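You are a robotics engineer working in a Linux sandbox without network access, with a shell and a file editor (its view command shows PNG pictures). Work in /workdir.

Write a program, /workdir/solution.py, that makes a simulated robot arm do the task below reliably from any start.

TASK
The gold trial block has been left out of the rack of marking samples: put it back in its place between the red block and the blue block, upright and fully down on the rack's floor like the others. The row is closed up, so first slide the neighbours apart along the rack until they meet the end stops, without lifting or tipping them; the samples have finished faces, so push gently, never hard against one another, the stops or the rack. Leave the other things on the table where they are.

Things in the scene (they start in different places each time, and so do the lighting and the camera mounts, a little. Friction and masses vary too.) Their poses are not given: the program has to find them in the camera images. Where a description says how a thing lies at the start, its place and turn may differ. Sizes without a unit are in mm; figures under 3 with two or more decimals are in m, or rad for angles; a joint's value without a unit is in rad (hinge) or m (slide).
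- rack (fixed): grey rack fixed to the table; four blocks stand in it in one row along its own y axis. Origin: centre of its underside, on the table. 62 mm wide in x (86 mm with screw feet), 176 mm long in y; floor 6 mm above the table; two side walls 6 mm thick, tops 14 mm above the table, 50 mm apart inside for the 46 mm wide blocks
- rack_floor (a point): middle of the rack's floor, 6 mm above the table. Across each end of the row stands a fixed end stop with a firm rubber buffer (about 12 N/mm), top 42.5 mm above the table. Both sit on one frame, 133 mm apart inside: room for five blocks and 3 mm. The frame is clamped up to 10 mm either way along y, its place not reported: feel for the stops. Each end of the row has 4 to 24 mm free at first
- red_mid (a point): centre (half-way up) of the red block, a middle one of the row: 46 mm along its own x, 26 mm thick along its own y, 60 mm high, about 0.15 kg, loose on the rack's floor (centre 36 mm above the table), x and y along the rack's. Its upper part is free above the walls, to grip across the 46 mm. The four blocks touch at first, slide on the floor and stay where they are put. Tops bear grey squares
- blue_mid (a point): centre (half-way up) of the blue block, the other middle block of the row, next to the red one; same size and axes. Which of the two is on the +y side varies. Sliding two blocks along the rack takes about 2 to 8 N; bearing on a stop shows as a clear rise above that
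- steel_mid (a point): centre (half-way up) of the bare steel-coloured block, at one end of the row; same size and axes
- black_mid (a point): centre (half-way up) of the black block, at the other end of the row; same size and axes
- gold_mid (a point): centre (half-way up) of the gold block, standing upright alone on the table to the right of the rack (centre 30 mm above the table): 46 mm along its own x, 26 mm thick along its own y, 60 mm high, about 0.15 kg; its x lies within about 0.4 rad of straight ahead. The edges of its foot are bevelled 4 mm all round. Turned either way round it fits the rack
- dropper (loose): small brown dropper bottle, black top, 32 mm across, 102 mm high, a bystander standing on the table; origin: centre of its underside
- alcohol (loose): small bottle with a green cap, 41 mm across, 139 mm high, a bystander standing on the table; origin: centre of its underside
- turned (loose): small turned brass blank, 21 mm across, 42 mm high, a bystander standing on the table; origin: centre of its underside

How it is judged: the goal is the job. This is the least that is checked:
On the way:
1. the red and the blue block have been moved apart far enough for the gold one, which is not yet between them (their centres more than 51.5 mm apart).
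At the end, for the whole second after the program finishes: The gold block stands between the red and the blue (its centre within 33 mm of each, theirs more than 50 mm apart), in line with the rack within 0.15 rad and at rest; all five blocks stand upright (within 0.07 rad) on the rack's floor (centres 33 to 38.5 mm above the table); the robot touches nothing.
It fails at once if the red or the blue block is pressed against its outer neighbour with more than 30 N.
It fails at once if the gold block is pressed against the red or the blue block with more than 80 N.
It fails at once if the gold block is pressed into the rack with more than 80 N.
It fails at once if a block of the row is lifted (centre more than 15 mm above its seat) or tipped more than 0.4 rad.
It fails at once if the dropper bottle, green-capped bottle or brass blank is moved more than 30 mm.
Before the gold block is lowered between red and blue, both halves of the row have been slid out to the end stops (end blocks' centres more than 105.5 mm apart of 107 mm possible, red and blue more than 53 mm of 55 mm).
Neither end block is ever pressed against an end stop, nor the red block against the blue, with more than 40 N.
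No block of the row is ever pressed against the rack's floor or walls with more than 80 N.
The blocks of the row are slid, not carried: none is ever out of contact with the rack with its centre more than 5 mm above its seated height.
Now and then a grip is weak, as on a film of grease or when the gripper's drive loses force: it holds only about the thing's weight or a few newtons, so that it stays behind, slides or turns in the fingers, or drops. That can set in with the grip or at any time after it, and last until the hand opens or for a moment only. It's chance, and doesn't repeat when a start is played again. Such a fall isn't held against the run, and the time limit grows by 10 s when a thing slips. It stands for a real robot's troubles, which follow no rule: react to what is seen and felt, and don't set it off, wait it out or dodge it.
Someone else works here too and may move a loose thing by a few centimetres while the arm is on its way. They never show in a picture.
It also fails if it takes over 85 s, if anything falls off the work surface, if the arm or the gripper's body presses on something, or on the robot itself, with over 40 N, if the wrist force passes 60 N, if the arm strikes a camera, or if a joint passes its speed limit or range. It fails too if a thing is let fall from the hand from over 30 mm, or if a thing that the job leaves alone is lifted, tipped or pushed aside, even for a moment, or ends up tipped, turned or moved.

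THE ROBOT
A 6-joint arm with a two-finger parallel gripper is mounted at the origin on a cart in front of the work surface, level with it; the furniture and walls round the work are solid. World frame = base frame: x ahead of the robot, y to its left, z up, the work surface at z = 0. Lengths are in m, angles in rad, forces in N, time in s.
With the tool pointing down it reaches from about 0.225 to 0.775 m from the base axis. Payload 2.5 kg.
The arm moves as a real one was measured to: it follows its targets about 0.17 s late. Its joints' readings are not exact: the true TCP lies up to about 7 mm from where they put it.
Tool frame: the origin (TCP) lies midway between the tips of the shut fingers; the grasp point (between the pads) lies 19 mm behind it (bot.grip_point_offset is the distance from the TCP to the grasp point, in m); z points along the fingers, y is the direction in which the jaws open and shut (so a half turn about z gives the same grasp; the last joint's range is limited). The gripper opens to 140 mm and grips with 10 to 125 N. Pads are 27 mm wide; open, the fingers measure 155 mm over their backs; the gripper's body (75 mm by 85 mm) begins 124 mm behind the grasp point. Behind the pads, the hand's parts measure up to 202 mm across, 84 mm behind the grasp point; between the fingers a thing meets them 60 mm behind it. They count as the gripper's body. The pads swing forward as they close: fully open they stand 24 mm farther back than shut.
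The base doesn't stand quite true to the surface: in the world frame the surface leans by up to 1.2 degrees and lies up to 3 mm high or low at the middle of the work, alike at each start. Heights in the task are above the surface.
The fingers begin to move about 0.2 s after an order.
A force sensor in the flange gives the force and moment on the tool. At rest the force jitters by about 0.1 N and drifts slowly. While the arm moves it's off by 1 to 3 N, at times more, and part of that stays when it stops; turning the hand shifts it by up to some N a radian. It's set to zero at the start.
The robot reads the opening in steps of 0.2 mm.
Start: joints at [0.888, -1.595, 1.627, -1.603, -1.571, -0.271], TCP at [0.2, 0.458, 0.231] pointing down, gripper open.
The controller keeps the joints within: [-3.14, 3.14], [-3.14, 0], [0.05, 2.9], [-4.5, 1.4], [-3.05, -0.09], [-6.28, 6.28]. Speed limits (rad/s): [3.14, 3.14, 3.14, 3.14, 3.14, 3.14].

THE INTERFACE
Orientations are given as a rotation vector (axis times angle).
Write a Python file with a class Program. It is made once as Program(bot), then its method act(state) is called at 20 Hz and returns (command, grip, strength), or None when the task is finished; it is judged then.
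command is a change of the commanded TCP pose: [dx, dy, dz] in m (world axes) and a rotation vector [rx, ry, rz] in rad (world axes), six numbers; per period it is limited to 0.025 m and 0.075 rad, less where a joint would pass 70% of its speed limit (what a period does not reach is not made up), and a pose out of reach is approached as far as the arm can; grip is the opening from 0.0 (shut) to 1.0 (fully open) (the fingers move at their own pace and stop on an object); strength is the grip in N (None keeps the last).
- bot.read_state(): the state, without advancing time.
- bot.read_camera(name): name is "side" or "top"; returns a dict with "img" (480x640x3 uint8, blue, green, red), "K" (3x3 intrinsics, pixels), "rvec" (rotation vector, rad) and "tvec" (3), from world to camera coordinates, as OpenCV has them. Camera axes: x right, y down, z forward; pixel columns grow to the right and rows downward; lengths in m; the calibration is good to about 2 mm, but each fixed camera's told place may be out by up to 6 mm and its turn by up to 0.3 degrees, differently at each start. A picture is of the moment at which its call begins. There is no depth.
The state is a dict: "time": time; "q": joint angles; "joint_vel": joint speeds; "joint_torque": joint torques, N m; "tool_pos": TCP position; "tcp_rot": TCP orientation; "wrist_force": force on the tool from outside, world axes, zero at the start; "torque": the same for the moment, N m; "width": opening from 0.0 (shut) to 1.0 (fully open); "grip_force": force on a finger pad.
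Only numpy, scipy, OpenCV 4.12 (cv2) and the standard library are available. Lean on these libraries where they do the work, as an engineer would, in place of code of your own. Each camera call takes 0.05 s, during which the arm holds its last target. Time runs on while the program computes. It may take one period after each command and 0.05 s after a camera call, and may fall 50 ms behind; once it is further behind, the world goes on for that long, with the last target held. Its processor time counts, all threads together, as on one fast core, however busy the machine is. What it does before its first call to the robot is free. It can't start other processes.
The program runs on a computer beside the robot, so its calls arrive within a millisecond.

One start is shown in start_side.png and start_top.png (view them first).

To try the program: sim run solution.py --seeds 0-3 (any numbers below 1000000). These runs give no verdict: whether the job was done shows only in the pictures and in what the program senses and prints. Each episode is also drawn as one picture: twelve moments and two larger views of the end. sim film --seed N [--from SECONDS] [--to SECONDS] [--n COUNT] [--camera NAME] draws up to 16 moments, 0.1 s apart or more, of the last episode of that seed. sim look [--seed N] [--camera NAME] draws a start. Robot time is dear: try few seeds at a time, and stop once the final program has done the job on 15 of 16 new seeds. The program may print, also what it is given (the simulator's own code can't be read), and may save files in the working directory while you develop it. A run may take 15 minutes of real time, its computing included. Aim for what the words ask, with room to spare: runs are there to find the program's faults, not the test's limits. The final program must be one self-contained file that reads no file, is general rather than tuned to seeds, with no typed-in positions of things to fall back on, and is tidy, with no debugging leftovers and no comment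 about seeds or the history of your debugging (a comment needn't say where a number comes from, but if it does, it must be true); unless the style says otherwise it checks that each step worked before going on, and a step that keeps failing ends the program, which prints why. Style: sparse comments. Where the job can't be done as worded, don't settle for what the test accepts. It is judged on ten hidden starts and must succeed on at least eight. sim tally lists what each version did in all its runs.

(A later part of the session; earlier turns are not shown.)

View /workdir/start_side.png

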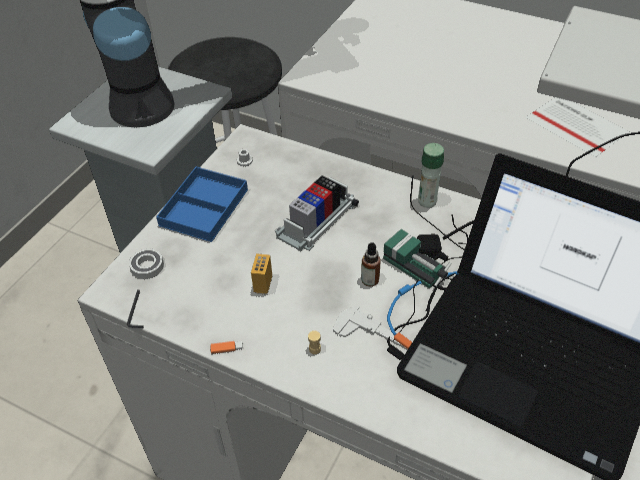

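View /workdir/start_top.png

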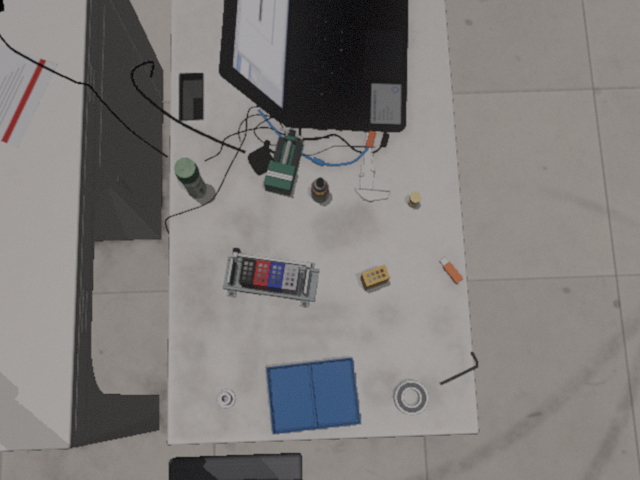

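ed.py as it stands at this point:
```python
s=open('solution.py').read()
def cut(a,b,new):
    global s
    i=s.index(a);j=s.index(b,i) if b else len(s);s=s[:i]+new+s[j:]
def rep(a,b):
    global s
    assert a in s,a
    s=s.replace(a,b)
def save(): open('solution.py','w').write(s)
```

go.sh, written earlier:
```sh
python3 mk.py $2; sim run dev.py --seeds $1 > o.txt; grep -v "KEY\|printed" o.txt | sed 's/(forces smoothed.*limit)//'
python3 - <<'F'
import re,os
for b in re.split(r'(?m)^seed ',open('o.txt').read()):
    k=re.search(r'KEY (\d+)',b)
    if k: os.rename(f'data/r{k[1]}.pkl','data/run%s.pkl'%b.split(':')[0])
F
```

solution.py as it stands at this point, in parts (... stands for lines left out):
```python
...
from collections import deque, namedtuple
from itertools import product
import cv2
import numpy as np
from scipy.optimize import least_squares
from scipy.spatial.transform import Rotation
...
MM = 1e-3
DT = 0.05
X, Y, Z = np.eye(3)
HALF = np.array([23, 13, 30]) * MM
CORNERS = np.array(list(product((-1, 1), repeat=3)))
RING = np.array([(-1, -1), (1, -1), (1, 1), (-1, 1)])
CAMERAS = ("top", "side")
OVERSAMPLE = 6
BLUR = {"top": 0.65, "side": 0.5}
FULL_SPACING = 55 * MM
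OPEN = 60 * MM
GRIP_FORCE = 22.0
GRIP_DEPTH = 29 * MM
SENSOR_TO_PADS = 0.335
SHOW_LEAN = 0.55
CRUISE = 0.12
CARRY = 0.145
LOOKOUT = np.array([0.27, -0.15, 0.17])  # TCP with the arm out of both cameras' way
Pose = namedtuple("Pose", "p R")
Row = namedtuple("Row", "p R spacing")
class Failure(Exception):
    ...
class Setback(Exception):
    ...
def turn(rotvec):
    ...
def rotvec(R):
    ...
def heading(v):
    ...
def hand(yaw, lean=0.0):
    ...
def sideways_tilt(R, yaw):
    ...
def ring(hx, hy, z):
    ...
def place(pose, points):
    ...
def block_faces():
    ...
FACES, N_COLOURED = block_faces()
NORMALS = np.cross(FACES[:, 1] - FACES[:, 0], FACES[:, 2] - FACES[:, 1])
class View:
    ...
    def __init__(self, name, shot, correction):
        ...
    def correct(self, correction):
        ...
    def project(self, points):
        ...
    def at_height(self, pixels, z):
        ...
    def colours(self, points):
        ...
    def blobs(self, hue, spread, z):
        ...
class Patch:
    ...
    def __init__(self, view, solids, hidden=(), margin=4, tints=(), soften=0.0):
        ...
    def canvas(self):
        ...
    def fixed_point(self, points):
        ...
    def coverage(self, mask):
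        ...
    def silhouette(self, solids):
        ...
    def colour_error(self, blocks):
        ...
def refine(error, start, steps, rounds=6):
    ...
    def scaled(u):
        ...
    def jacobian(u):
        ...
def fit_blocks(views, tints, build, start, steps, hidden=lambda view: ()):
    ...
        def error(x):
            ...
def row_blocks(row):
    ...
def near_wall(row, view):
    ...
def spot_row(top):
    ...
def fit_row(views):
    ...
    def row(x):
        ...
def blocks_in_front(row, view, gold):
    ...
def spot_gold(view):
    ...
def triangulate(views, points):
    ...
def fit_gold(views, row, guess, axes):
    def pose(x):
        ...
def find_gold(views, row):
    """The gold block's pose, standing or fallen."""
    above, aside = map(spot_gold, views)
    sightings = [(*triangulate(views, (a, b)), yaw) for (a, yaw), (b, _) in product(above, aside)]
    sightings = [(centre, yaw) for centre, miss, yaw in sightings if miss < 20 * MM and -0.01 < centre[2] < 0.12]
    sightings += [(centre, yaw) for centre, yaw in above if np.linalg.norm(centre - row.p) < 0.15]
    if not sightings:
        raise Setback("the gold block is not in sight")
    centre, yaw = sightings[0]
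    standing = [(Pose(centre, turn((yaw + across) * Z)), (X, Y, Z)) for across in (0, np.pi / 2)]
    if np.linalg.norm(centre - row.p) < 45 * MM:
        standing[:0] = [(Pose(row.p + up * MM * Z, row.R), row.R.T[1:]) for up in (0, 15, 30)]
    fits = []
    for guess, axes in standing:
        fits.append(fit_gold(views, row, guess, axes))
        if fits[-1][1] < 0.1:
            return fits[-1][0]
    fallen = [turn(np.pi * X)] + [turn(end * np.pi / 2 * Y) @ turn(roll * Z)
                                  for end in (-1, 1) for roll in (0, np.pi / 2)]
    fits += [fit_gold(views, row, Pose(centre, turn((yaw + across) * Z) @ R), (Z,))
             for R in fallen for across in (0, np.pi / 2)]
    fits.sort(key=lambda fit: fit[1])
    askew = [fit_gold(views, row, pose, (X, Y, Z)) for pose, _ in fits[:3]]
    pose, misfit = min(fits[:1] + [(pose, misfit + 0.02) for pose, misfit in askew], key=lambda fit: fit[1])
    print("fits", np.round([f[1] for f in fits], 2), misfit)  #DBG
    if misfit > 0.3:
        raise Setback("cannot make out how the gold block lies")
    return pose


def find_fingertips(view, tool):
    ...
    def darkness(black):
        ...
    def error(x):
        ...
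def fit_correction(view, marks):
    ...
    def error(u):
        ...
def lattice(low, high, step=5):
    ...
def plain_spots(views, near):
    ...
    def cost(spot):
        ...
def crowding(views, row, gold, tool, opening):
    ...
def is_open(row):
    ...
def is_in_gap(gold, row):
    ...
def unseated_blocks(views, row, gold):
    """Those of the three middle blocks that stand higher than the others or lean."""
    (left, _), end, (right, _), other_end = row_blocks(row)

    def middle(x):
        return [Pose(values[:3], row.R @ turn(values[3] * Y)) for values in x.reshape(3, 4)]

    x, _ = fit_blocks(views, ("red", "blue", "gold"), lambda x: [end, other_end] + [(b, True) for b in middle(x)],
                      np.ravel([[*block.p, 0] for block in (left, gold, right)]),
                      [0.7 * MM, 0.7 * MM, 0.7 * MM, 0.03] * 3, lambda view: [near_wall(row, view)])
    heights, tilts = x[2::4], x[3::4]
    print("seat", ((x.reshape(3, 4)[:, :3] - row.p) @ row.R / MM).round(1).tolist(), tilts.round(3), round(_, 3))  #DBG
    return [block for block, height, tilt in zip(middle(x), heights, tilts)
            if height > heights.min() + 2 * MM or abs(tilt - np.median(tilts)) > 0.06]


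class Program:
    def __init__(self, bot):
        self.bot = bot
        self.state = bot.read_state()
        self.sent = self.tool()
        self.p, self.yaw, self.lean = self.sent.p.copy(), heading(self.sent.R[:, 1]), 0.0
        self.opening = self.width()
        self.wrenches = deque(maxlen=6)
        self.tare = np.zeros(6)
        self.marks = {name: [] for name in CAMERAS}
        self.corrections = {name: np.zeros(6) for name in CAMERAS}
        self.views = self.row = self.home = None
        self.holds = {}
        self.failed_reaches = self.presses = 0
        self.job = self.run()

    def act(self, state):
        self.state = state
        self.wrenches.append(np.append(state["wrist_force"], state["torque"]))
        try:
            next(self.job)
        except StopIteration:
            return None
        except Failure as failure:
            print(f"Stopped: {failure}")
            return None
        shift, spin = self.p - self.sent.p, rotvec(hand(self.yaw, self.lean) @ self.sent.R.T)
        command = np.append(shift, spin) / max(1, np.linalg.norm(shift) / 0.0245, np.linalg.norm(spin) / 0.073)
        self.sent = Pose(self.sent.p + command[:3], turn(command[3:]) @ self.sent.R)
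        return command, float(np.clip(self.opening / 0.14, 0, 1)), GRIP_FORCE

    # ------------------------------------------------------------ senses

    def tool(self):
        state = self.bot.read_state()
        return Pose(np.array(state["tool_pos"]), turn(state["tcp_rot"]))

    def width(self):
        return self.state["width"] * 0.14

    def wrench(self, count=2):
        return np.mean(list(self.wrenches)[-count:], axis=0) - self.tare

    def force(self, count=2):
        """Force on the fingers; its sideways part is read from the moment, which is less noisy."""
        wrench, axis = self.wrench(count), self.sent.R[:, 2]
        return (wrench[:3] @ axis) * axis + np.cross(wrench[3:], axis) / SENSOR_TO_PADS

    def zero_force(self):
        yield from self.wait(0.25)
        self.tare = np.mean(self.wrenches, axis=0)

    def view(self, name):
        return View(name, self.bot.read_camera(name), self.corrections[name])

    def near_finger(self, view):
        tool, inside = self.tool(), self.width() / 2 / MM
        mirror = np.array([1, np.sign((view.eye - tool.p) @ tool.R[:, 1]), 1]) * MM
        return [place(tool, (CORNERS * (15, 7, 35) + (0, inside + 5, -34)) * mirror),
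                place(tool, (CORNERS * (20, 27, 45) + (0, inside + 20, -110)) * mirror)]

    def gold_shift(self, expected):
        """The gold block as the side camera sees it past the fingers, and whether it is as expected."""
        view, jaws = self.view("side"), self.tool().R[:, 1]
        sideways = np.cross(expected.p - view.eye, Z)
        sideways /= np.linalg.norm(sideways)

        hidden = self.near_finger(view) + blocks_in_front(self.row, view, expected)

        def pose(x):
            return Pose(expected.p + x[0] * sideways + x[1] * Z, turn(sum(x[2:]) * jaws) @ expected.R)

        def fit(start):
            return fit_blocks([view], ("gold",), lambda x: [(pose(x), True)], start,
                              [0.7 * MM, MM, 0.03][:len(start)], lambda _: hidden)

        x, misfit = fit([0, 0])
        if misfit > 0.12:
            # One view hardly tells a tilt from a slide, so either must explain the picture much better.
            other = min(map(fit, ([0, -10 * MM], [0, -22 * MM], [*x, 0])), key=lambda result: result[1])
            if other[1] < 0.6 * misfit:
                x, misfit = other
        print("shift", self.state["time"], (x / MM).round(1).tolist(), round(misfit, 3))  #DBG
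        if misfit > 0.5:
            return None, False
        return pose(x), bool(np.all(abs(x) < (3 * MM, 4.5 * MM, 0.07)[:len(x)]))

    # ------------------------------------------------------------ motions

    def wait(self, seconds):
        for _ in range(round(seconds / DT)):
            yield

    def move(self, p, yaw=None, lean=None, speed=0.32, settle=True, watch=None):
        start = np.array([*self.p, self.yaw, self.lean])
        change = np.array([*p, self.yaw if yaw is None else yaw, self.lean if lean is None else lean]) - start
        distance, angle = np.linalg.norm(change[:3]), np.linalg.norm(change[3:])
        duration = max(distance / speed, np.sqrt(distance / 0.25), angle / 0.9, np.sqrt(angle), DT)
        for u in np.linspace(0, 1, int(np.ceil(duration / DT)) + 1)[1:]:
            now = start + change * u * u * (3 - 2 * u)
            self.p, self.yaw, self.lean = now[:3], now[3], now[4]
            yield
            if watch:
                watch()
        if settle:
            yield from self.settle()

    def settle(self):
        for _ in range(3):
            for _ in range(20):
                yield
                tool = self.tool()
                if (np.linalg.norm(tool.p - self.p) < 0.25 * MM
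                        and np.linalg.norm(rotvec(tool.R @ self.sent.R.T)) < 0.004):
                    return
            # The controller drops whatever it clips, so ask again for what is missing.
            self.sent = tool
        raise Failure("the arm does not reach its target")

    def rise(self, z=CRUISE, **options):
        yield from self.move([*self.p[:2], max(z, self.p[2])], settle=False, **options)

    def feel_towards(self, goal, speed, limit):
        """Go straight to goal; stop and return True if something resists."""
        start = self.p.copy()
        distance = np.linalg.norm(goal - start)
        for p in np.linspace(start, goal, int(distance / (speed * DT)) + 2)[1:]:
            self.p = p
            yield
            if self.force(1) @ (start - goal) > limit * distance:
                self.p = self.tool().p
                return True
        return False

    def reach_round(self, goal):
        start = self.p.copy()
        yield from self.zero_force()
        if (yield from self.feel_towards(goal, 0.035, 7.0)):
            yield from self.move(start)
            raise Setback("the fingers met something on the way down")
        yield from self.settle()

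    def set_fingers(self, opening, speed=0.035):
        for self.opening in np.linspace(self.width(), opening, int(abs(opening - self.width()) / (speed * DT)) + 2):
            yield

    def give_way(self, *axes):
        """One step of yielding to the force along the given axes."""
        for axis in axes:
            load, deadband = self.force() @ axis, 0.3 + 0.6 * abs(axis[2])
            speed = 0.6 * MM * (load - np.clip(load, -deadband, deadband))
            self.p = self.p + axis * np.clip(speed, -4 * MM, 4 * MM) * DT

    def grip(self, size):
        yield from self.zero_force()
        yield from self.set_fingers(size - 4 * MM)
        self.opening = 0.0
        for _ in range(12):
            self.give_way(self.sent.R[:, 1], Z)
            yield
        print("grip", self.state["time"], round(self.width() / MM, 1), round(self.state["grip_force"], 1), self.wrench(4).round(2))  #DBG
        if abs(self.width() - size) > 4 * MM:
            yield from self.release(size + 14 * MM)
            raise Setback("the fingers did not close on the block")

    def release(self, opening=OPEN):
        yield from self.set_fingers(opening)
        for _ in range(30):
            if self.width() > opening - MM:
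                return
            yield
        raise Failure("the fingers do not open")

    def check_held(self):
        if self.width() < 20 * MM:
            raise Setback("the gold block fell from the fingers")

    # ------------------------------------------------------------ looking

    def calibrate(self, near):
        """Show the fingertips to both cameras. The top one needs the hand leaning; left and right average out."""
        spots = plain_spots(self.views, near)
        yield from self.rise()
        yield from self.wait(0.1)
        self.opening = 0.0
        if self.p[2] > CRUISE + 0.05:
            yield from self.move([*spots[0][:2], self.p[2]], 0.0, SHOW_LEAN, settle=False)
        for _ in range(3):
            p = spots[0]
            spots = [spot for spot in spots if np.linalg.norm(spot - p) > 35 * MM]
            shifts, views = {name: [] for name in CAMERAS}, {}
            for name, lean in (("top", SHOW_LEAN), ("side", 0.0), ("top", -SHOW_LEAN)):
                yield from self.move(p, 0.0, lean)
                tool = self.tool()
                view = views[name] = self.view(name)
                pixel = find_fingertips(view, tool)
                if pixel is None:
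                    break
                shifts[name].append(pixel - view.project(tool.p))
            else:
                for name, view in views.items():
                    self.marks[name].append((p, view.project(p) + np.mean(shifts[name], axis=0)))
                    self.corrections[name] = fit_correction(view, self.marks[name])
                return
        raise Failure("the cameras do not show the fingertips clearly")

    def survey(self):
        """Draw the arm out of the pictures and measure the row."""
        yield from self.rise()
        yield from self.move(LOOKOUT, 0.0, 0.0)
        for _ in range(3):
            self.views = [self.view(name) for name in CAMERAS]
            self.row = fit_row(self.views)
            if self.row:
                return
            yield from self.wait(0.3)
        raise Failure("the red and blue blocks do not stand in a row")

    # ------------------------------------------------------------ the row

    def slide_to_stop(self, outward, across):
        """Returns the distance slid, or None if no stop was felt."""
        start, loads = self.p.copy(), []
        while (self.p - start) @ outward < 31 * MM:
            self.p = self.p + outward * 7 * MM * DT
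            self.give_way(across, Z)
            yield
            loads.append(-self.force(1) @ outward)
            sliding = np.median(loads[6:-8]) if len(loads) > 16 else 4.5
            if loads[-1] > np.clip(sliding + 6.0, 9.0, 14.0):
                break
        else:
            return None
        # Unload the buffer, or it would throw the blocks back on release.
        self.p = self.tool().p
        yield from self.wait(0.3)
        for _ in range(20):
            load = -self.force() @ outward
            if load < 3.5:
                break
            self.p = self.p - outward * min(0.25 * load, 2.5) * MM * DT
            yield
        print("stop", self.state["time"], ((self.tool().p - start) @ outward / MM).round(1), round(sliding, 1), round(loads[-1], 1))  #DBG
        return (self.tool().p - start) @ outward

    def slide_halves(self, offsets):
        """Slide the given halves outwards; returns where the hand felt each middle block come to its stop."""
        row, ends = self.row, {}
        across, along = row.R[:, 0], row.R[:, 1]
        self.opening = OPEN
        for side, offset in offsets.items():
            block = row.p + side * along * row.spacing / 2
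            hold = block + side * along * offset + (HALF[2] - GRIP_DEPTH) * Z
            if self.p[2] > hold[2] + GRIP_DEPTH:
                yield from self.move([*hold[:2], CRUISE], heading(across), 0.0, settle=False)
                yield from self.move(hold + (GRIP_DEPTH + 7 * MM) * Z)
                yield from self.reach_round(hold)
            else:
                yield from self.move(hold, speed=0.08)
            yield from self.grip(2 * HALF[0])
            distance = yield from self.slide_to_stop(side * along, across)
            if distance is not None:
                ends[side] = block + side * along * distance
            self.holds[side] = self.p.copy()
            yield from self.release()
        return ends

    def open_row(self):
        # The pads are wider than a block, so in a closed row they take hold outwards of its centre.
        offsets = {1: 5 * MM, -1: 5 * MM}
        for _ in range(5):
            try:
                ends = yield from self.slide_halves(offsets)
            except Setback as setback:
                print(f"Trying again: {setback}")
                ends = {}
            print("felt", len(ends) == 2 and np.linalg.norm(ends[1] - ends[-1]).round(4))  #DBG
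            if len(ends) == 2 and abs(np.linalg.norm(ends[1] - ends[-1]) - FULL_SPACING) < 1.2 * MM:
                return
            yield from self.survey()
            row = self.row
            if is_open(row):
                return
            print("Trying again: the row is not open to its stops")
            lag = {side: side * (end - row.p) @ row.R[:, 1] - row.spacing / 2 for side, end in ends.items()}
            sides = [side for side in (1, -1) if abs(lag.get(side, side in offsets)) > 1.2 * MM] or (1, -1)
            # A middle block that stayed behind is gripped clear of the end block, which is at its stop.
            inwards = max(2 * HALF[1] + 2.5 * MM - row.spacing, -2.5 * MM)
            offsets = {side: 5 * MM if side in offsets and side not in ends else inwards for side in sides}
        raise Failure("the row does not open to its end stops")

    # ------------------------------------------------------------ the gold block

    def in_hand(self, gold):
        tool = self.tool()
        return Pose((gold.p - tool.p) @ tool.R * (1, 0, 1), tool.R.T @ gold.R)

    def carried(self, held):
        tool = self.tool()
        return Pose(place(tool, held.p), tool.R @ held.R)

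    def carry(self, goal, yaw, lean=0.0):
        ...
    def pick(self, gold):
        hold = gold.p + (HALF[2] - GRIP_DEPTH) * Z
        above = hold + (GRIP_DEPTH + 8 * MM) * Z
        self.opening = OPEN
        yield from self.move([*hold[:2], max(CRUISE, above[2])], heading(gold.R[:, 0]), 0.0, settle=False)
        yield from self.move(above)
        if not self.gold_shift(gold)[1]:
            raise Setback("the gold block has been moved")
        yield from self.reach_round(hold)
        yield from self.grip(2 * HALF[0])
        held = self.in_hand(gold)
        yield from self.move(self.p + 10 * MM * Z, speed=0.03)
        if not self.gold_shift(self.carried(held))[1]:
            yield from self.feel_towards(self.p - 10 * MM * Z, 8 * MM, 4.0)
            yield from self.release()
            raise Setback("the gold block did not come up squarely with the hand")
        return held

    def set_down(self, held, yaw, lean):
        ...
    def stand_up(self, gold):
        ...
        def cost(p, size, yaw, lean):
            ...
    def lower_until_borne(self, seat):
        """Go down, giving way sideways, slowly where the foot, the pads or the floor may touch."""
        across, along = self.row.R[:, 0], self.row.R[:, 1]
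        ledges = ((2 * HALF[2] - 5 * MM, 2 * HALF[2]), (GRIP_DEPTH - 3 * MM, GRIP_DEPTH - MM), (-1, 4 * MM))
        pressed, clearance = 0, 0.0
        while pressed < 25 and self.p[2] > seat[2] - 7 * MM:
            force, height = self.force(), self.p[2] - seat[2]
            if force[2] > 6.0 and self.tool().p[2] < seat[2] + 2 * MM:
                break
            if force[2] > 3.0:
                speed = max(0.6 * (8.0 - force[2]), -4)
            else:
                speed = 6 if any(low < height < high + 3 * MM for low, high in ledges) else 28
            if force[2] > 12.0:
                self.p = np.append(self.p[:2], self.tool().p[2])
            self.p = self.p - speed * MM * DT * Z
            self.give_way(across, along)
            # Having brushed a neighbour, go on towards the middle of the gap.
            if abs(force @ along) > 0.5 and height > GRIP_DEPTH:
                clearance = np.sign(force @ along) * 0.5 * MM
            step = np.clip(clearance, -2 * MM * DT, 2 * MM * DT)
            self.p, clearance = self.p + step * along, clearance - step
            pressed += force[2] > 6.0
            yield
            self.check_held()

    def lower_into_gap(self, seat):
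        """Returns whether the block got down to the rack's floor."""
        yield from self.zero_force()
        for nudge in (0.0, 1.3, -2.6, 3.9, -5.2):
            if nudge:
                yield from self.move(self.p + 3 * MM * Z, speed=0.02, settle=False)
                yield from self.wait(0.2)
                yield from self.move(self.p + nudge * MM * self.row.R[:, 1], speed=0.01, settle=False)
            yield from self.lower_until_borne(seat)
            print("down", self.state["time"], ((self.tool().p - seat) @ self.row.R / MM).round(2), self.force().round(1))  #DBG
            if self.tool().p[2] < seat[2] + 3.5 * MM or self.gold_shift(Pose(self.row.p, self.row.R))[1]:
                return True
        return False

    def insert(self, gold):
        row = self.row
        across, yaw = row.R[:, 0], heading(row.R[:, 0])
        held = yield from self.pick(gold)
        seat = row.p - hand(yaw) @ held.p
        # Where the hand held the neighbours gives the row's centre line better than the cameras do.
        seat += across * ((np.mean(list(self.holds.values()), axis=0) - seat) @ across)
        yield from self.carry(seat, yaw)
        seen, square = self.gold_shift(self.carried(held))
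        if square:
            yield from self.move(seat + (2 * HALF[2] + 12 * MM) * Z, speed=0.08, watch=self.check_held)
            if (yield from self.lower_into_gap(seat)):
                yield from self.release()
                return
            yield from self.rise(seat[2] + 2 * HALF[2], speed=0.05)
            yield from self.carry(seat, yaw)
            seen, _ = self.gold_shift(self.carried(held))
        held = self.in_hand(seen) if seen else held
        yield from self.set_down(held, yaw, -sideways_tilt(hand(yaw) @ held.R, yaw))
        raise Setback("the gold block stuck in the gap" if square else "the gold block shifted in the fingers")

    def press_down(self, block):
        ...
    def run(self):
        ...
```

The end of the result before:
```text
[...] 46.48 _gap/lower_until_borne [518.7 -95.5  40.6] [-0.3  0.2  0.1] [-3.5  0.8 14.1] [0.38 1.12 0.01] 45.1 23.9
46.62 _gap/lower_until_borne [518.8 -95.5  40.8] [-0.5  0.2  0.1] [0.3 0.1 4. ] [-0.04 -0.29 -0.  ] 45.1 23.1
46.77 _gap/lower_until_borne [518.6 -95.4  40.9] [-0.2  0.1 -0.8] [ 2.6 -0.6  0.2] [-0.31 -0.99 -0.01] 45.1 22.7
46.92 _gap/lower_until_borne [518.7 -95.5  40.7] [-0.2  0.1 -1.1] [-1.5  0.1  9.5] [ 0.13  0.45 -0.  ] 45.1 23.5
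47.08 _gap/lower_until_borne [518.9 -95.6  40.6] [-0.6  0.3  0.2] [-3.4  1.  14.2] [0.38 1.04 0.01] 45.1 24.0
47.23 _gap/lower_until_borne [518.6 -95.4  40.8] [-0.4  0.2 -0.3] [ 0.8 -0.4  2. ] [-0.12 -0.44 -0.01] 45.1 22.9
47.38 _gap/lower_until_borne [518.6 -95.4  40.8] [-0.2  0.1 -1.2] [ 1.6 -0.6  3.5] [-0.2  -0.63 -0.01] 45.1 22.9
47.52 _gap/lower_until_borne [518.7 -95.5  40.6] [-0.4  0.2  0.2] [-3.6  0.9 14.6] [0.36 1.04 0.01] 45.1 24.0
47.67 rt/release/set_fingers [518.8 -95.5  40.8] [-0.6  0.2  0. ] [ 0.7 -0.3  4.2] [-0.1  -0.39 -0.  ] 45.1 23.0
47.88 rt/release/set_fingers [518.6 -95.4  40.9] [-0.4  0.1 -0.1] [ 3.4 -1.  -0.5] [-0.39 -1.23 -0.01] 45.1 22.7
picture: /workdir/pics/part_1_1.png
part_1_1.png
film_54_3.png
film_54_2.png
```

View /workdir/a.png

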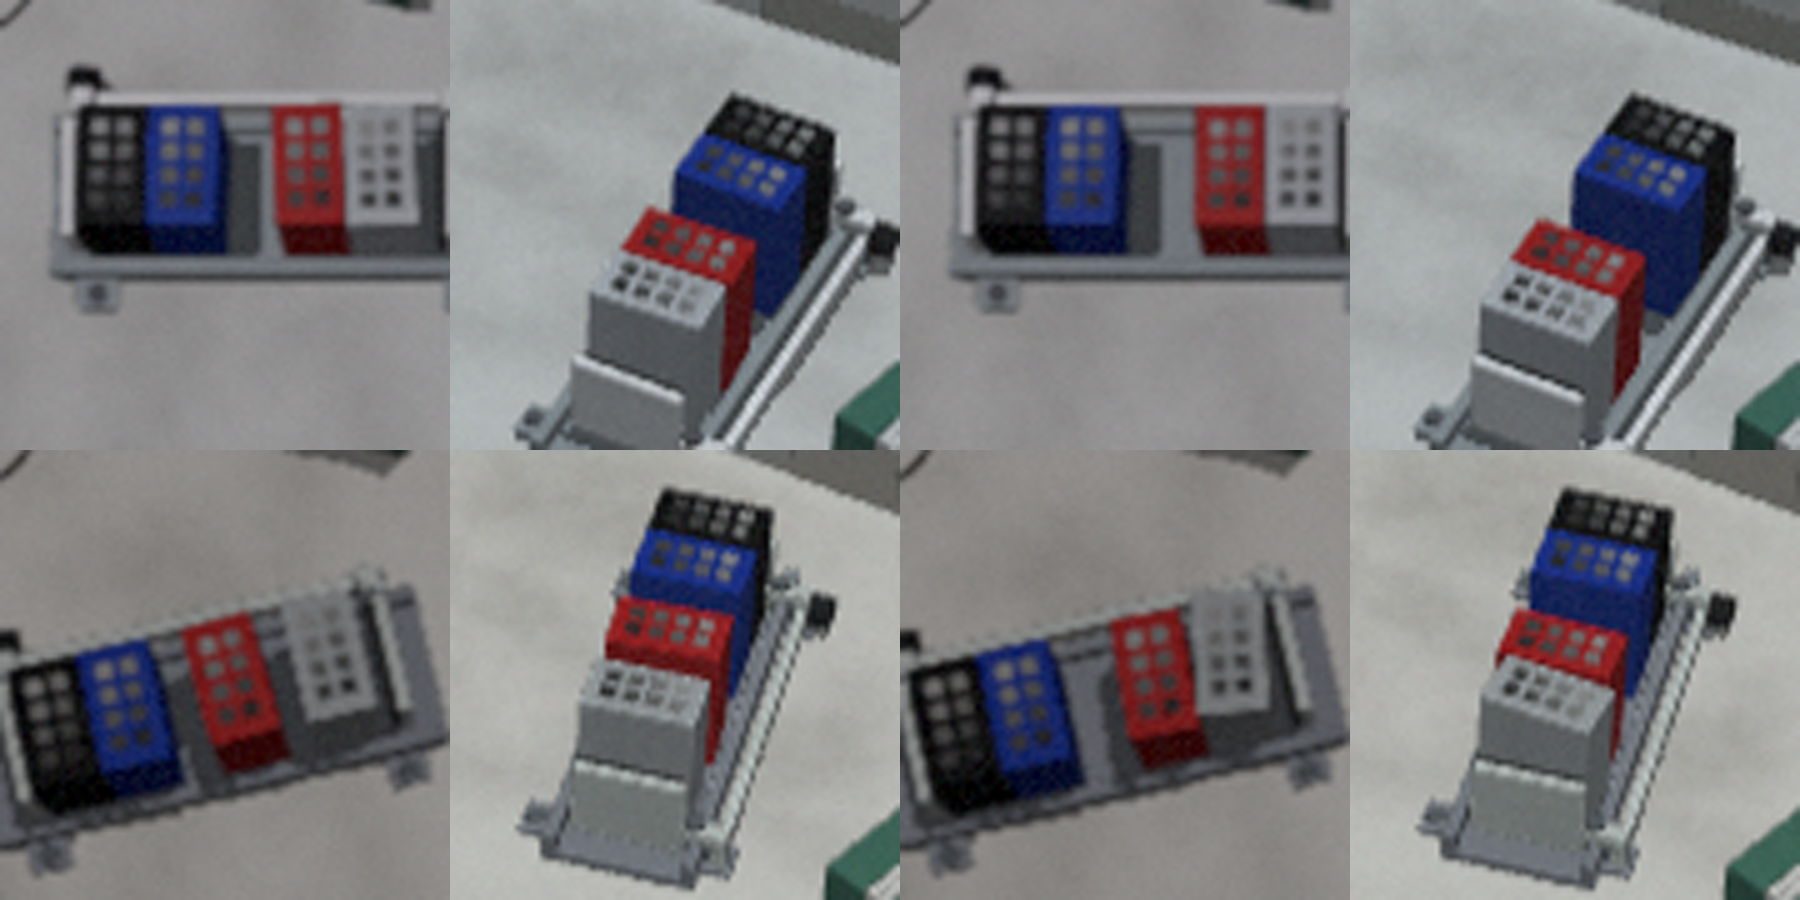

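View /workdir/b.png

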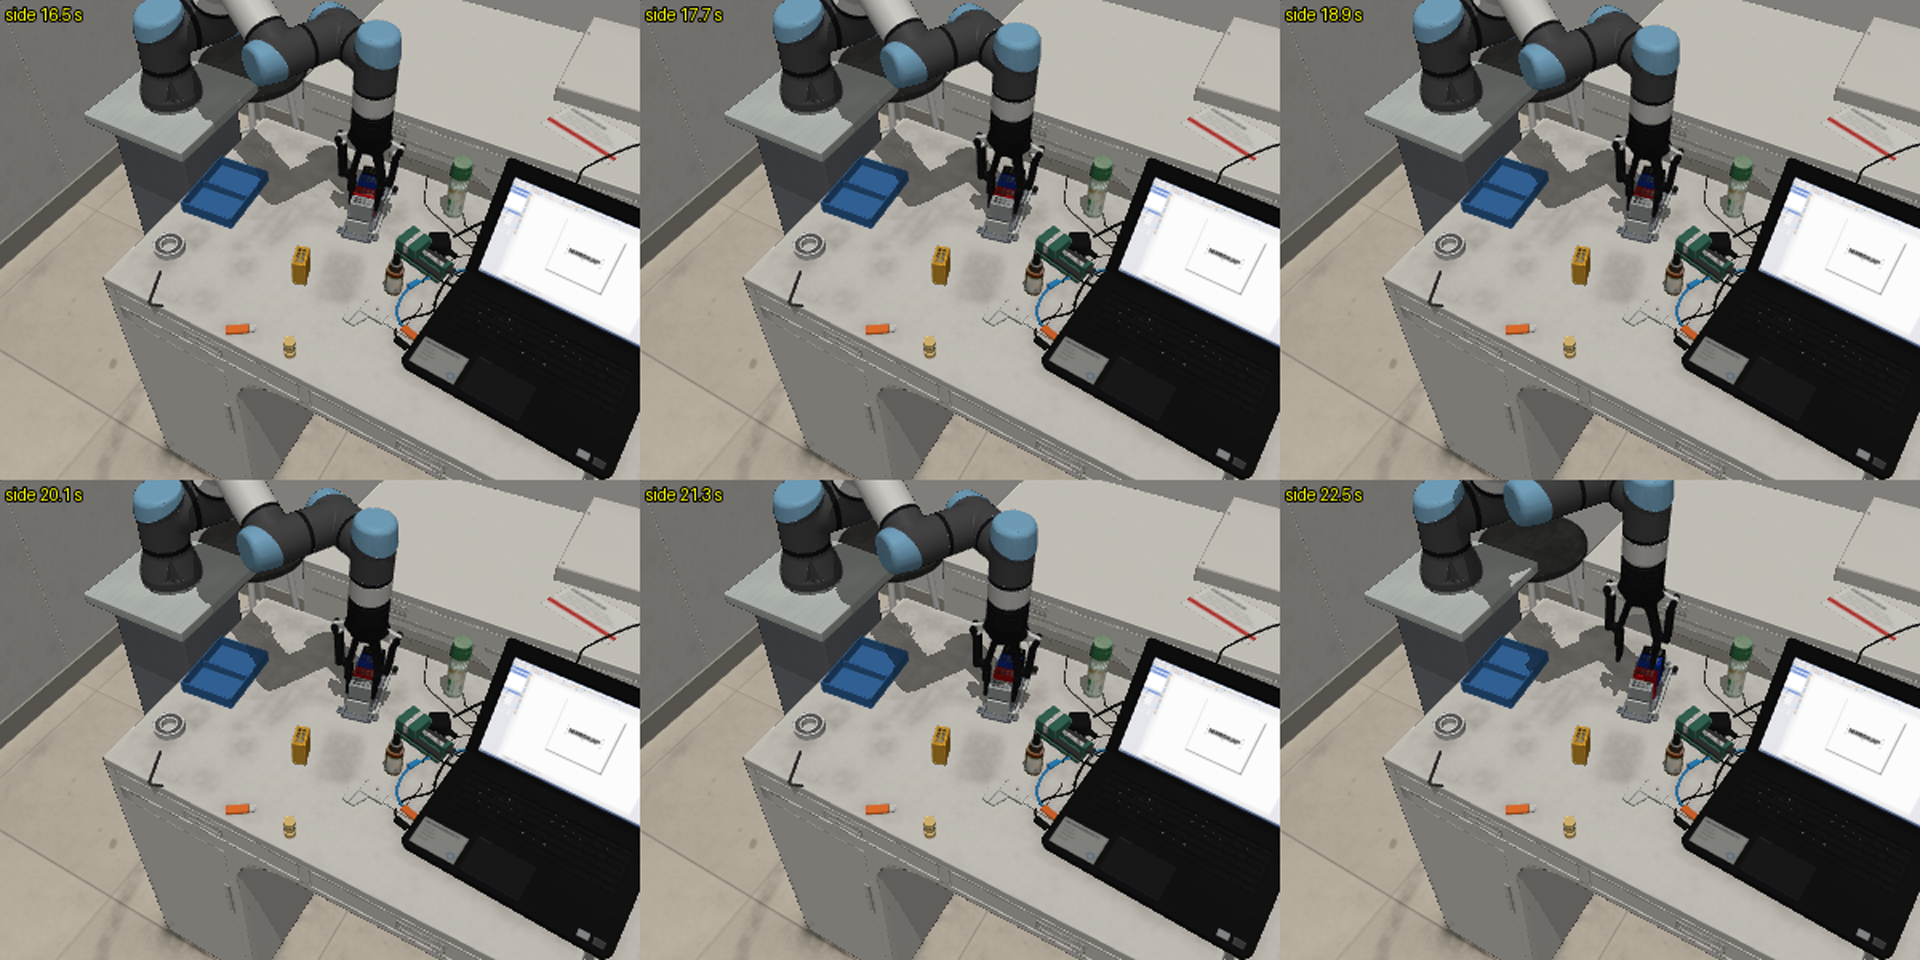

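```bash
cd /workdir; python3 - <<'E'
from ed import *
cut("    def grip(self","    def release(",'''    def grip_is_weak(self):
        return self.state["grip_force"] < 0.75 * GRIP_FORCE

    def grip(self, size):
        yield from self.zero_force()
        for _ in range(3):
            yield from self.set_fingers(size - 4 * MM)
            self.opening = 0.0
            for _ in range(12):
                self.give_way(self.sent.R[:, 1], Z)
                yield
            print("grip", self.state["time"], round(self.width() / MM, 1), round(self.state["grip_force"], 1))  #DBG
            missed = abs(self.width() - size) > 4 * MM
            if not missed and not self.grip_is_weak():
                return
            yield from self.release(size + 14 * MM)
            if missed:
                raise Setback("the fingers did not close on the block")
        raise Setback("the grip stays weak")

''')
rep("def slide_to_stop(self, outward, across):","def slide_to_stop(self, outward, across, room):")
rep('''< 31 * MM:
''','''< room + 7 * MM:
            if self.grip_is_weak():
                self.p = self.tool().p
                yield from self.release()
                yield from self.grip(2 * HALF[0])
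''')
rep('''            distance = yield from self.slide_to_stop(side * along, across)
''','''            room = min(FULL_SPACING - np.linalg.norm(block - ends.get(-side, 2 * row.p - block)), 24 * MM)
            distance = yield from self.slide_to_stop(side * along, across, room)
''')
rep('''                ends[side] = block + side * along * distance
            self.holds''','''                ends[side] = block + side * along * distance
            self.holds''')
cut("    def open_row(self","    # ------------------------------------------------------------ the gold",'''    def open_row(self):
        # The pads are wider than a block: held outwards of its centre, they also keep the end block square.
        sides, offset = (1, -1), 5 * MM
        for _ in range(5):
            try:
                ends = yield from self.slide_halves(sides, offset)
            except Setback as setback:
                print(f"Trying again: {setback}")
                ends = {}
            print("felt", len(ends) == 2 and np.linalg.norm(ends[1] - ends[-1]).round(4))  #DBG
            if len(ends) == 2 and abs(np.linalg.norm(ends[1] - ends[-1]) - FULL_SPACING) < 1.2 * MM:
                return
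            yield from self.survey()
            row = self.row
            if is_open(row):
                return
            print("Trying again: the row is not open to its stops")
            slipped = [side for side in sides if side not in ends
                       or side * (ends[side] - row.p) @ row.R[:, 1] > row.spacing / 2 + 1.5 * MM]
            if slipped:
                sides, offset = slipped, 5 * MM
            elif offset > 0 and row.spacing > 32 * MM:
                # There may be a gap within a half, which closes only if the end block is not held.
                offset = -2.5 * MM
            else:
                sides, offset = (1, -1), 5 * MM
        raise Failure("the row does not open to its end stops")

''')
rep("def slide_halves(self, offsets):","def slide_halves(self, sides, offset):")
rep("for side, offset in offsets.items():","for side in sides:")
rep("self.tool().p[2] < seat[2] + 2 * MM:","self.tool().p[2] < seat[2] + (5 if pressed > 3 else 2) * MM:")
rep("seat[2] + 3.5 * MM or","seat[2] + 5 * MM or")
rep("max(0.6 * (8.0 - force[2]), -4)","max(0.4 * (8.0 - force[2]), -4)")
rep("force[2] > 12.0","force[2] > 16.0")
save()
E
bash go.sh 4-11 | grep -v "tips\|stop [0-9]"
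```

```text
seed 4: ran (45.39 s, 0.84 s of it while the program computed)
  peaks : {'wrist_N': 12.25, 'joint_speed': 0.48}
    row [ 589.  -114.7   37.8] 0.019 26.39 0.084
    grip 10.4083 45.5 21.7
    grip 17.5583 45.5 21.7
    felt 0.0555
    row [ 588.  -108.2   37.1] 0.019 55.07 0.071
    gold 26.3083 [ 474.1 -330.1   29.7] [-0.021  0.01   1.   ] -0.037 [-118.2 -219.7   -7.5]
    shift 28.5083 [0.0, 0.4] 0.108
    grip 31.6583 45.3 21.6
    shift 32.3083 [-0.0, 0.7] 0.124
    shift 34.5667 [-0.3, -3.1] 0.095
    down 40.6167 [ 0.1  -0.03  1.34] [-1.1  0.5  6.1]
    row [ 588.  -108.1   37.1] 0.019 55.08 0.078
    gold 43.4667 [ 589.1 -109.3   37.2] [-0.022 -0.     1.   ] 0.009 [ 1.  -1.3  0.1]
    seat [[0.2, -27.7, 0.3], [0.4, -1.1, 0.2], [0.3, 27.4, 0.1]] [-0.008 -0.004 -0.011] 0.068
    The gold block is back in its place
seed 5: ran (45.81 s, 0.91 s of it while the program computed)
  peaks : {'wrist_N': 10.59, 'joint_speed': 0.48}
    row [ 621.9 -207.2   38.8] -0.108 26.6 0.057
    grip 10.8333 45.5 21.8
    grip 16.6833 45.5 21.8
    felt 0.0556
    row [ 620.8 -209.7   38.6] -0.108 54.96 0.056
    gold 26.4833 [ 580.6 -396.7   31.1] [-0.025  0.001  1.   ] -0.047 [ -19.9 -190.2   -7.6]
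    shift 28.9083 [0.0, -0.0] 0.075
    grip 32.0583 45.3 21.8
    shift 32.8083 [0.0, 0.4] 0.096
    shift 34.8583 [0.1, -2.3] 0.092
    down 40.8583 [ 0.17 -0.07  1.77] [-1.1  0.5  6.8]
    row [ 620.8 -209.7   38.7] -0.107 55.03 0.057
    gold 43.8083 [ 621.3 -210.3   38.6] [-0.013  0.001  1.   ] -0.107 [ 0.5 -0.6 -0.2]
    seat [[0.3, -27.2, -0.1], [0.3, -0.4, -0.1], [0.6, 27.3, 0.3]] [-0.013 -0.008 -0.017] 0.043
    The gold block is back in its place
seed 6: ran (46.09 s, 0.89 s of it while the program computed)
  peaks : {'wrist_N': 12.74, 'joint_speed': 0.54}
    row [ 580.2 -245.5   37.5] -0.061 26.51 0.051
    grip 10.8333 45.3 21.7
    grip 17.5333 45.3 21.6
    felt 0.0554
    row [ 579.8 -243.    37.3] -0.06 54.93 0.049
    gold 26.6833 [ 481.7 -434.5   29.5] [-0.023  0.     1.   ] -0.807 [ -86.3 -197.    -7.8]
    shift 29.025 [-0.2, 1.0] 0.114
    grip 32.175 45.3 21.7
    shift 32.875 [-0.4, 1.6] 0.36
    shift 35.0333 [0.4, -0.1] 0.058
    down 41.2833 [ 0.14 -0.09  0.33] [-1.8  1.1  8.2]
    row [ 579.8 -242.9   37.3] -0.06 54.9 0.051
    gold 44.1333 [ 580.2 -242.8   37.3] [-0.009  0.001  1.   ] -0.062 [0.4 0.1 0.1]
    seat [[0.3, -27.4, 0.2], [0.6, 0.3, 0.1], [0.5, 27.2, 0.4]] [-0.012 -0.013 -0.016] 0.037
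    The gold block is back in its place
seed 7: ran (47.55 s, 2.2 s of it while the program computed)
  peaks : {'wrist_N': 14.37, 'joint_speed': 0.5}
    row [ 530.6 -137.9   37.2] -0.132 26.42 0.075
    grip 10.525 45.3 21.7
    grip 17.925 45.3 21.7
    felt 0.0555
    row [ 531.2 -130.6   36.8] -0.136 55.08 0.076
    gold 26.625 [ 467.7 -404.2   28.7] [-0.019  0.006  1.   ] -0.169 [ -25.8 -279.7   -8. ]
    shift 28.9083 [-0.1, 0.4] 0.089
    grip 32.0583 45.3 21.6
    shift 32.7083 [-0.1, 0.8] 0.099
    shift 35.0583 [0.0, -0.1] 0.165
    down 41.5833 [ 0.18 -0.09 -0.63] [-1.8  0.7  8.1]
    row [ 531.2 -130.5   36.9] -0.136 55.05 0.082
    fits [0.11 0.11 0.11 0.17 0.24 0.25 0.31 0.32 0.36 0.36 0.46 0.47 0.49 0.5
     0.51] 0.10531162815062824
    gold 44.3333 [ 531.9 -132.8   37.1] [-0.014  0.052  0.999] -0.145 [ 1.  -2.1  0.2]
    seat [[0.3, -27.2, 0.1], [0.5, -0.6, 0.3], [0.4, 27.4, 0.3]] [-0.01  -0.008 -0.016] 0.063
    The gold block is back in its place
seed 8: ran (51.49 s, 0.94 s of it while the program computed)
  peaks : {'wrist_N': 11.17, 'joint_speed': 0.53}; upsets: ['gold was moved 16 mm at 14.9 s']
    row [ 541.4 -244.5   36.8] 0.03 26.43 0.067
    grip 10.7667 45.3 21.7
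    grip 16.8167 45.7 9.7
    grip 18.7167 45.1 23.6
    felt False
    row [ 540.6 -247.1   36.6] 0.023 54.54 0.065
    row [ 540.7 -247.3   36.5] 0.027 54.88 0.059
    gold 31.275 [ 479.2 -414.3   29.3] [-0.036  0.012  0.999] 1.451 [ -66.  -165.3   -7.2]
    shift 34.0 [-0.4, 0.5] 0.115
    grip 37.15 45.3 22.2
    shift 37.85 [-0.2, 0.6] 0.148
    shift 40.5583 [-0.4, -0.1] 0.095
    down 46.7583 [ 0.26 -0.12  0.53] [-1.   0.8  7.3]
    row [ 540.7 -247.3   36.8] 0.027 54.7 0.068
    gold 49.5583 [ 541.5 -247.    36.6] [-0.02 -0.    1.  ] 0.019 [ 0.8  0.3 -0.2]
    seat [[0.3, -27.2, 0.3], [0.5, 0.4, 0.0], [0.2, 27.5, -0.2]] [-0.009 -0.007 -0.007] 0.056
    The gold block is back in its place
seed 9: ran (48.59 s, 0.94 s of it while the program computed)
  peaks : {'wrist_N': 12.82, 'joint_speed': 0.52}; upsets: ['gold was moved 22 mm at 23.8 s']
    row [ 514.1 -109.6   36.7] 0.141 26.31 0.061
    grip 10.4167 46.0 4.3
    grip 12.3167 45.3 21.6
    grip 20.0167 45.3 21.7
    felt 0.0557
    row [ 511.9 -101.3   35.8] 0.139 54.86 0.056
    gold 28.6167 [ 447.9 -418.2   29. ] [-0.03   0.003  1.   ] 0.486 [-107.1 -304.9   -6.8]
    shift 30.925 [0.1, -0.1] 0.136
    grip 34.1417 45.1 22.0
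    shift 35.2917 [0.9, -0.1] 0.121
    shift 37.8 [-0.3, -2.9] 0.101
    down 43.95 [0.18 0.86 0.8 ] [-1.3  0.5  7.7]
    row [ 511.9 -101.3   35.9] 0.139 54.87 0.062
    gold 46.7 [ 512.5 -101.9   35.8] [-0.013 -0.002  1.   ] 0.132 [ 0.6 -0.7 -0. ]
    seat [[-0.0, -27.6, 0.2], [0.2, -0.7, 0.2], [0.3, 27.4, -0.0]] [ 0.    -0.001 -0.01 ] 0.057
    The gold block is back in its place
seed 10: ran (46.38 s, 0.82 s of it while the program computed)
  peaks : {'wrist_N': 12.67, 'joint_speed': 0.47}
    row [ 589.5 -131.1   39. ] -0.078 26.3 0.056
    grip 10.525 45.3 21.6
    grip 16.675 45.3 21.7
    felt 0.0553
    row [ 588.8 -132.    38.5] -0.081 55.03 0.043
    gold 26.525 [ 420.9 -431.7   28.5] [-0.019  0.001  1.   ] -0.056 [-143.2 -312.2  -10.1]
    shift 28.7583 [-0.1, 0.0] 0.064
    grip 31.9083 45.3 21.7
    shift 32.6083 [0.0, 0.1] 0.079
    shift 35.2083 [-0.1, -0.8] 0.073
    down 41.5583 [ 0.21 -0.09 -0.27] [-1.7  0.7  8.3]
    row [ 588.8 -132.1   38.6] -0.079 55.11 0.053
    gold 44.4083 [ 589.3 -133.    38.4] [-0.014  0.001  1.   ] -0.085 [ 0.6 -0.8 -0.3]
    seat [[0.1, -27.4, -0.2], [0.4, -0.9, -0.1], [0.3, 27.5, 0.0]] [-0.005 -0.007 -0.008] 0.048
    The gold block is back in its place
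seed 11: ran (46.87 s, 0.82 s of it while the program computed)
  peaks : {'wrist_N': 14.14, 'joint_speed': 0.48}
    row [ 522.9 -204.4   36.7] -0.233 26.44 0.045
    grip 10.7 45.3 21.7
    grip 18.25 45.3 21.7
    felt 0.0554
    row [ 524.2 -196.    36.5] -0.235 55.0 0.043
    gold 26.45 [ 470.1 -344.8   29.2] [-0.024  0.01   1.   ] 1.41 [ -18.  -157.3   -7.3]
    shift 29.175 [-0.1, 0.1] 0.065
    grip 32.325 45.1 22.2
    shift 33.025 [0.1, 0.5] 0.072
    shift 35.925 [-0.8, 0.1] 0.074
    down 42.175 [0.21 0.   0.29] [-1.9  1.5  8.9]
    row [ 524.3 -195.9   36.6] -0.235 54.91 0.047
    gold 44.925 [ 524.  -197.1   36.8] [-0.011  0.003  1.   ] -0.261 [ 0.  -1.2  0.2]
    seat [[-0.0, -27.7, 0.2], [-0.3, -1.0, 0.2], [-0.2, 27.2, 0.3]] [-0.     0.001  0.003] 0.04
    The gold block is back in its place
seed 4 drawn, picture: /workdir/pics/film_62_4.png
seed 5 drawn, picture: /workdir/pics/film_62_5.png
seed 6 drawn, picture: /workdir/pics/film_62_6.png
seed 7 drawn, picture: /workdir/pics/film_62_7.png
seed 8 drawn, picture: /workdir/pics/film_62_8.png
seed 9 drawn, picture: /workdir/pics/film_62_9.png
seed 10 drawn, picture: /workdir/pics/film_62_10.png
seed 11 drawn, picture: /workdir/pics/film_62_11.png
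8 run
```

```bash
cd /workdir; python3 - <<'E'
from ed import *
rep('''        if not self.gold_shift(gold)[1]:
            raise Setback("the gold block has been moved")
''','''        confirmed = self.doubted is not None and np.linalg.norm(gold.p - self.doubted) < 1.5 * MM
        if not confirmed and not self.gold_shift(gold)[1]:
            self.doubted = gold.p
            raise Setback("the gold block has been moved")
''')
rep('''        if not self.gold_shift(self.carried(held))[1]:
            yield from self.feel''','''        seen, _ = self.gold_shift(self.carried(held))
        if self.grip_is_weak() or seen and seen.p[2] < gold.p[2] + 6 * MM:
            yield from self.feel''')
rep("did not come up squarely with","did not come up with")
rep("self.row = self.home = None","self.row = self.home = self.doubted = None")
rep("(3 * MM, 4.5 * MM, 0.07)","(3 * MM, 5.5 * MM, 0.07)")
rep("if fits[-1][1] < 0.1:","if fits[-1][1] < (0.15 if is_in_gap(fits[-1][0], row) else 0.09):")
save()
E
cat > x2.py <<'E'
_Q=Program
class Program(_Q):
    t0=None
    def carry(s,*a,**k):
        if s.t0 is None:
            key=int(abs(s.shots[0][1]['tvec'][0])*1e6)
            s.t0=s.state['time']+[1.1,1.3,1.0,1.5,1.2][key%5];print('DROP at',s.t0)
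        yield from super().carry(*a,**k)
    def act(s,st):
        r=super().act(st)
        if r and s.t0 and s.t0-.2<st['time']<s.t0+.1: r=(r[0],.37,r[2])
        return r
E
bash go.sh 12-15 x2.py | grep -v "tips\|stop [0-9]"
```

```text
seed 12: ran (51.4 s, 11.45 s of it while the program computed)
  peaks : {'wrist_N': 10.85, 'joint_speed': 0.49}
    row [ 584.7 -134.2   38.2] -0.161 26.4 0.055
    grip 10.6333 45.5 21.7
    grip 15.9833 45.5 21.6
    felt 0.0556
    row [ 583.3 -139.4   37.8] -0.162 54.95 0.045
    gold 26.4333 [ 567.5 -340.2   31.2] [-0.026  0.002  1.   ] 0.176 [  16.9 -200.7   -6.6]
    shift 28.775 [-0.0, 0.1] 0.072
    grip 31.925 45.3 21.8
    shift 33.375 [0.0, 0.0] 0.073
    DROP at 34.375
    Trying again: the gold block fell from the fingers
    row [ 583.2 -139.4   37.8] -0.163 54.95 0.045
    fits [0.31 0.33 0.35 0.4  0.42 0.43 0.45 0.46 0.47 0.48 0.55 0.56] 0.308822750260801
    Trying again: cannot make out how the gold block lies
    row [ 583.2 -139.4   37.8] -0.163 54.96 0.045
    fits [0.31 0.33 0.35 0.4  0.42 0.43 0.46 0.46 0.47 0.48 0.55 0.55] 0.3079726690820342
    Trying again: cannot make out how the gold block lies
    row [ 583.2 -139.4   37.8] -0.163 54.98 0.045
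    fits [0.31 0.33 0.36 0.4  0.42 0.43 0.46 0.46 0.47 0.47 0.55 0.56] 0.3083567027625942
    Trying again: cannot make out how the gold block lies
    row [ 583.3 -139.4   37.8] -0.164 55.01 0.045
    fits [0.31 0.32 0.35 0.4  0.42 0.43 0.45 0.46 0.48 0.48 0.55 0.55] 0.30705559481683076
    Trying again: cannot make out how the gold block lies
    row [ 583.2 -139.4   37.8] -0.163 54.99 0.045
    fits [0.31 0.32 0.34 0.41 0.42 0.43 0.45 0.46 0.47 0.48 0.56 0.56] 0.30849528786467056
    Trying again: cannot make out how the gold block lies
    row [ 583.2 -139.4   37.8] -0.163 54.96 0.044
    fits [0.31 0.32 0.34 0.41 0.42 0.44 0.45 0.46 0.47 0.48 0.55 0.56] 0.30700856313239794
    Trying again: cannot make out how the gold block lies
    row [ 583.2 -139.4   37.8] -0.164 54.96 0.044
    fits [0.31 0.33 0.35 0.4  0.42 0.43 0.45 0.46 0.47 0.48 0.55 0.56] 0.3085719096382043
    Trying again: cannot make out how the gold block lies
    row [ 583.2 -139.4   37.8] -0.163 54.96 0.044
    fits [0.31 0.32 0.35 0.4  0.42 0.43 0.45 0.46 0.47 0.48 0.55 0.55] 0.30785732680577504
    Trying again: cannot make out how the gold block lies
    Stopped: the gold block could not be put back (cannot make out how the gold block lies)
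seed 13: ran (75.19 s, 2.69 s of it while the program computed)
  peaks : {'wrist_N': 12.45, 'joint_speed': 0.7}; upsets: ['gold was moved 32 mm at 21.2 s']
    row [546.  -84.7  36.2] -0.121 26.65 0.054
    grip 10.25 45.5 21.6
    grip 17.8 45.5 21.7
    felt 0.0559
    row [546.5 -75.9  36. ] -0.125 55.09 0.056
    gold 26.2 [ 363.7 -378.6   27.7] [-0.008  0.006  1.   ] -1.425 [-143.8 -323.1   -8.3]
    shift 28.8833 [-0.2, 0.2] 0.055
    grip 32.0333 45.1 21.9
    shift 32.6833 [0.2, 0.7] 0.07
    DROP at 33.883300000000006
    Trying again: the gold block fell from the fingers
    row [546.5 -75.9  36. ] -0.124 55.12 0.058
    fits [0.02 0.02 0.22 0.23 0.23 0.24 0.25 0.27 0.27 0.28 0.32 0.32] 0.01797736013009422
    gold 35.7833 [ 459.9 -364.9   11.3] [ 0.91  -0.414  0.   ] 1.144 [ -50.2 -297.5  -24.7]
    stand 35.7833 [ 0.046  1.144 -1.571 -0.785  2.094] [np.int64(1000), np.int64(1015), np.int64(2332), np.int64(2659)] 0
    grip 44.3167 45.1 21.9
    row [546.5 -75.9  36. ] -0.125 55.08 0.057
    gold 55.3667 [ 364.4 -378.6   27.8] [-0.017  0.012  1.   ] -1.033 [-143.1 -323.    -8.2]
    shift 57.6333 [-0.1, 0.6] 0.075
    grip 60.7833 45.3 21.7
    shift 61.4833 [-0.0, 1.5] 0.172
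    shift 64.1917 [0.2, -2.2] 0.065
    down 70.3417 [ 0.53 -0.15  2.07] [-2.1  0.7 13.2]
    row [546.6 -75.9  36.2] -0.126 54.92 0.06
    gold 73.1417 [546.7 -76.2  36.3] [-0.006  0.001  1.   ] -0.128 [ 0.2 -0.3  0.1]
    seat [[0.6, -27.6, 0.4], [0.5, -0.2, 0.2], [0.6, 27.4, -0.0]] [-0.017 -0.016 -0.02 ] 0.06
    The gold block is back in its place
seed 14: ran (74.51 s, 2.56 s of it while the program computed)
  peaks : {'wrist_N': 12.07, 'joint_speed': 0.47}
    row [ 543.3 -197.1   36.5] 0.215 26.38 0.057
    grip 10.6 45.3 21.7
    grip 16.5 45.3 21.6
    felt 0.0553
    row [ 542.8 -200.8   36.7] 0.215 54.43 0.052
    gold 26.45 [ 607.6 -350.1   32.2] [-0.021 -0.007  1.   ] 1.166 [  31.4 -159.7   -4.6]
    shift 28.7833 [-0.2, 0.2] 0.066
    grip 31.9333 45.3 22.3
    shift 32.5833 [-0.2, 0.0] 0.077
    DROP at 33.8833
    Trying again: the gold block fell from the fingers
    row [ 542.8 -200.8   36.7] 0.215 54.44 0.052
    fits [0.02 0.03 0.2  0.2  0.21 0.21 0.22 0.23 0.23 0.24 0.25 0.27] 0.018889178133425975
    gold 35.8833 [ 619.7 -363.1   14.1] [-0.999  0.042  0.   ] 1.529 [  40.6 -175.   -22.6]
    stand 35.8833 [ 0.046  1.529  1.571  0.518 -1.047] [np.int64(2), np.int64(6), np.int64(42), np.int64(43)] 26
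    grip 43.6917 45.0 22.2
    row [ 542.8 -200.8   36.7] 0.215 54.43 0.052
    gold 54.8417 [ 605.9 -351.5   32.3] [-0.033  0.001  0.999] -1.061 [  29.5 -160.7   -4.4]
    shift 57.1833 [-0.2, 1.7] 0.109
    grip 60.3333 45.3 22.0
    shift 60.9833 [-0.2, 2.5] 0.379
    shift 63.4833 [0.2, 0.4] 0.081
    down 69.7333 [ 0.14 -0.89  0.24] [-1.1  0.7  6.9]
    row [ 542.8 -200.6   37. ] 0.215 54.68 0.055
    gold 72.5333 [ 543.4 -200.2   36.9] [-0.016 -0.003  1.   ] 0.218 [ 0.7  0.3 -0.1]
    seat [[0.4, -27.3, -0.0], [0.4, 0.5, -0.1], [0.6, 27.4, -0.1]] [-0.013 -0.009 -0.019] 0.052
    The gold block is back in its place
seed 15: ran (76.53 s, 2.63 s of it while the program computed)
  peaks : {'wrist_N': 12.62, 'joint_speed': 0.55}
    row [ 567.4 -179.9   37.9] -0.23 26.41 0.061
    grip 10.6833 45.5 21.6
    grip 15.7833 45.3 21.6
    felt 0.0556
    row [ 565.1 -186.7   37.3] -0.233 54.95 0.059
    gold 26.5333 [ 546.7 -388.3   30.5] [-0.01  -0.011  1.   ] 0.459 [  28.6 -200.3   -6.8]
    shift 28.8917 [-0.0, -0.1] 0.071
    grip 32.0417 45.3 22.0
    shift 32.6917 [-0.0, 0.1] 0.072
    DROP at 33.6917
    Trying again: the gold block fell from the fingers
    row [ 565.1 -186.7   37.2] -0.233 55.0 0.06
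    fits [0.03 0.04 0.12 0.22 0.32 0.39 0.4  0.42 0.42 0.49 0.51 0.53] 0.025883165884892555
    gold 35.6917 [ 490.3 -373.4   21.6] [-0.999  0.044  0.   ] -0.044 [ -29.8 -198.9  -15.6]
    stand 35.6917 [0.026 1.527 1.571 0.785 3.142] [np.int64(4), np.int64(276), np.int64(1005), np.int64(1203)] 3
    grip 43.4833 25.3 22.3
    row [ 565.  -186.7   37.4] -0.232 54.98 0.057
    gold 55.5333 [ 545.  -387.1   30.6] [-0.015 -0.002  1.   ] 1.56 [  26.7 -199.6   -6.8]
    shift 58.45 [-0.3, 0.1] 0.073
    grip 61.6 45.1 22.2
    shift 62.3 [0.2, 1.0] 0.093
    shift 65.3 [-0.7, -0.3] 0.07
    down 71.6 [0.52 0.9  0.11] [-1.2  0.6  8.5]
    row [ 565.  -186.7   37.5] -0.231 54.96 0.059
    gold 74.45 [ 565.1 -187.2   37.6] [ 0.004 -0.001  1.   ] -0.24 [ 0.3 -0.5  0.1]
    seat [[0.2, -27.3, 0.1], [0.4, -0.4, 0.2], [0.3, 27.2, 0.4]] [-0.008 -0.    -0.009] 0.046
    The gold block is back in its place
seed 12 drawn, picture: /workdir/pics/film_66_12.png
seed 13 drawn, picture: /workdir/pics/film_66_13.png
seed 14 drawn, picture: /workdir/pics/film_66_14.png
seed 15 drawn, picture: /workdir/pics/film_66_15.png
4 run
```

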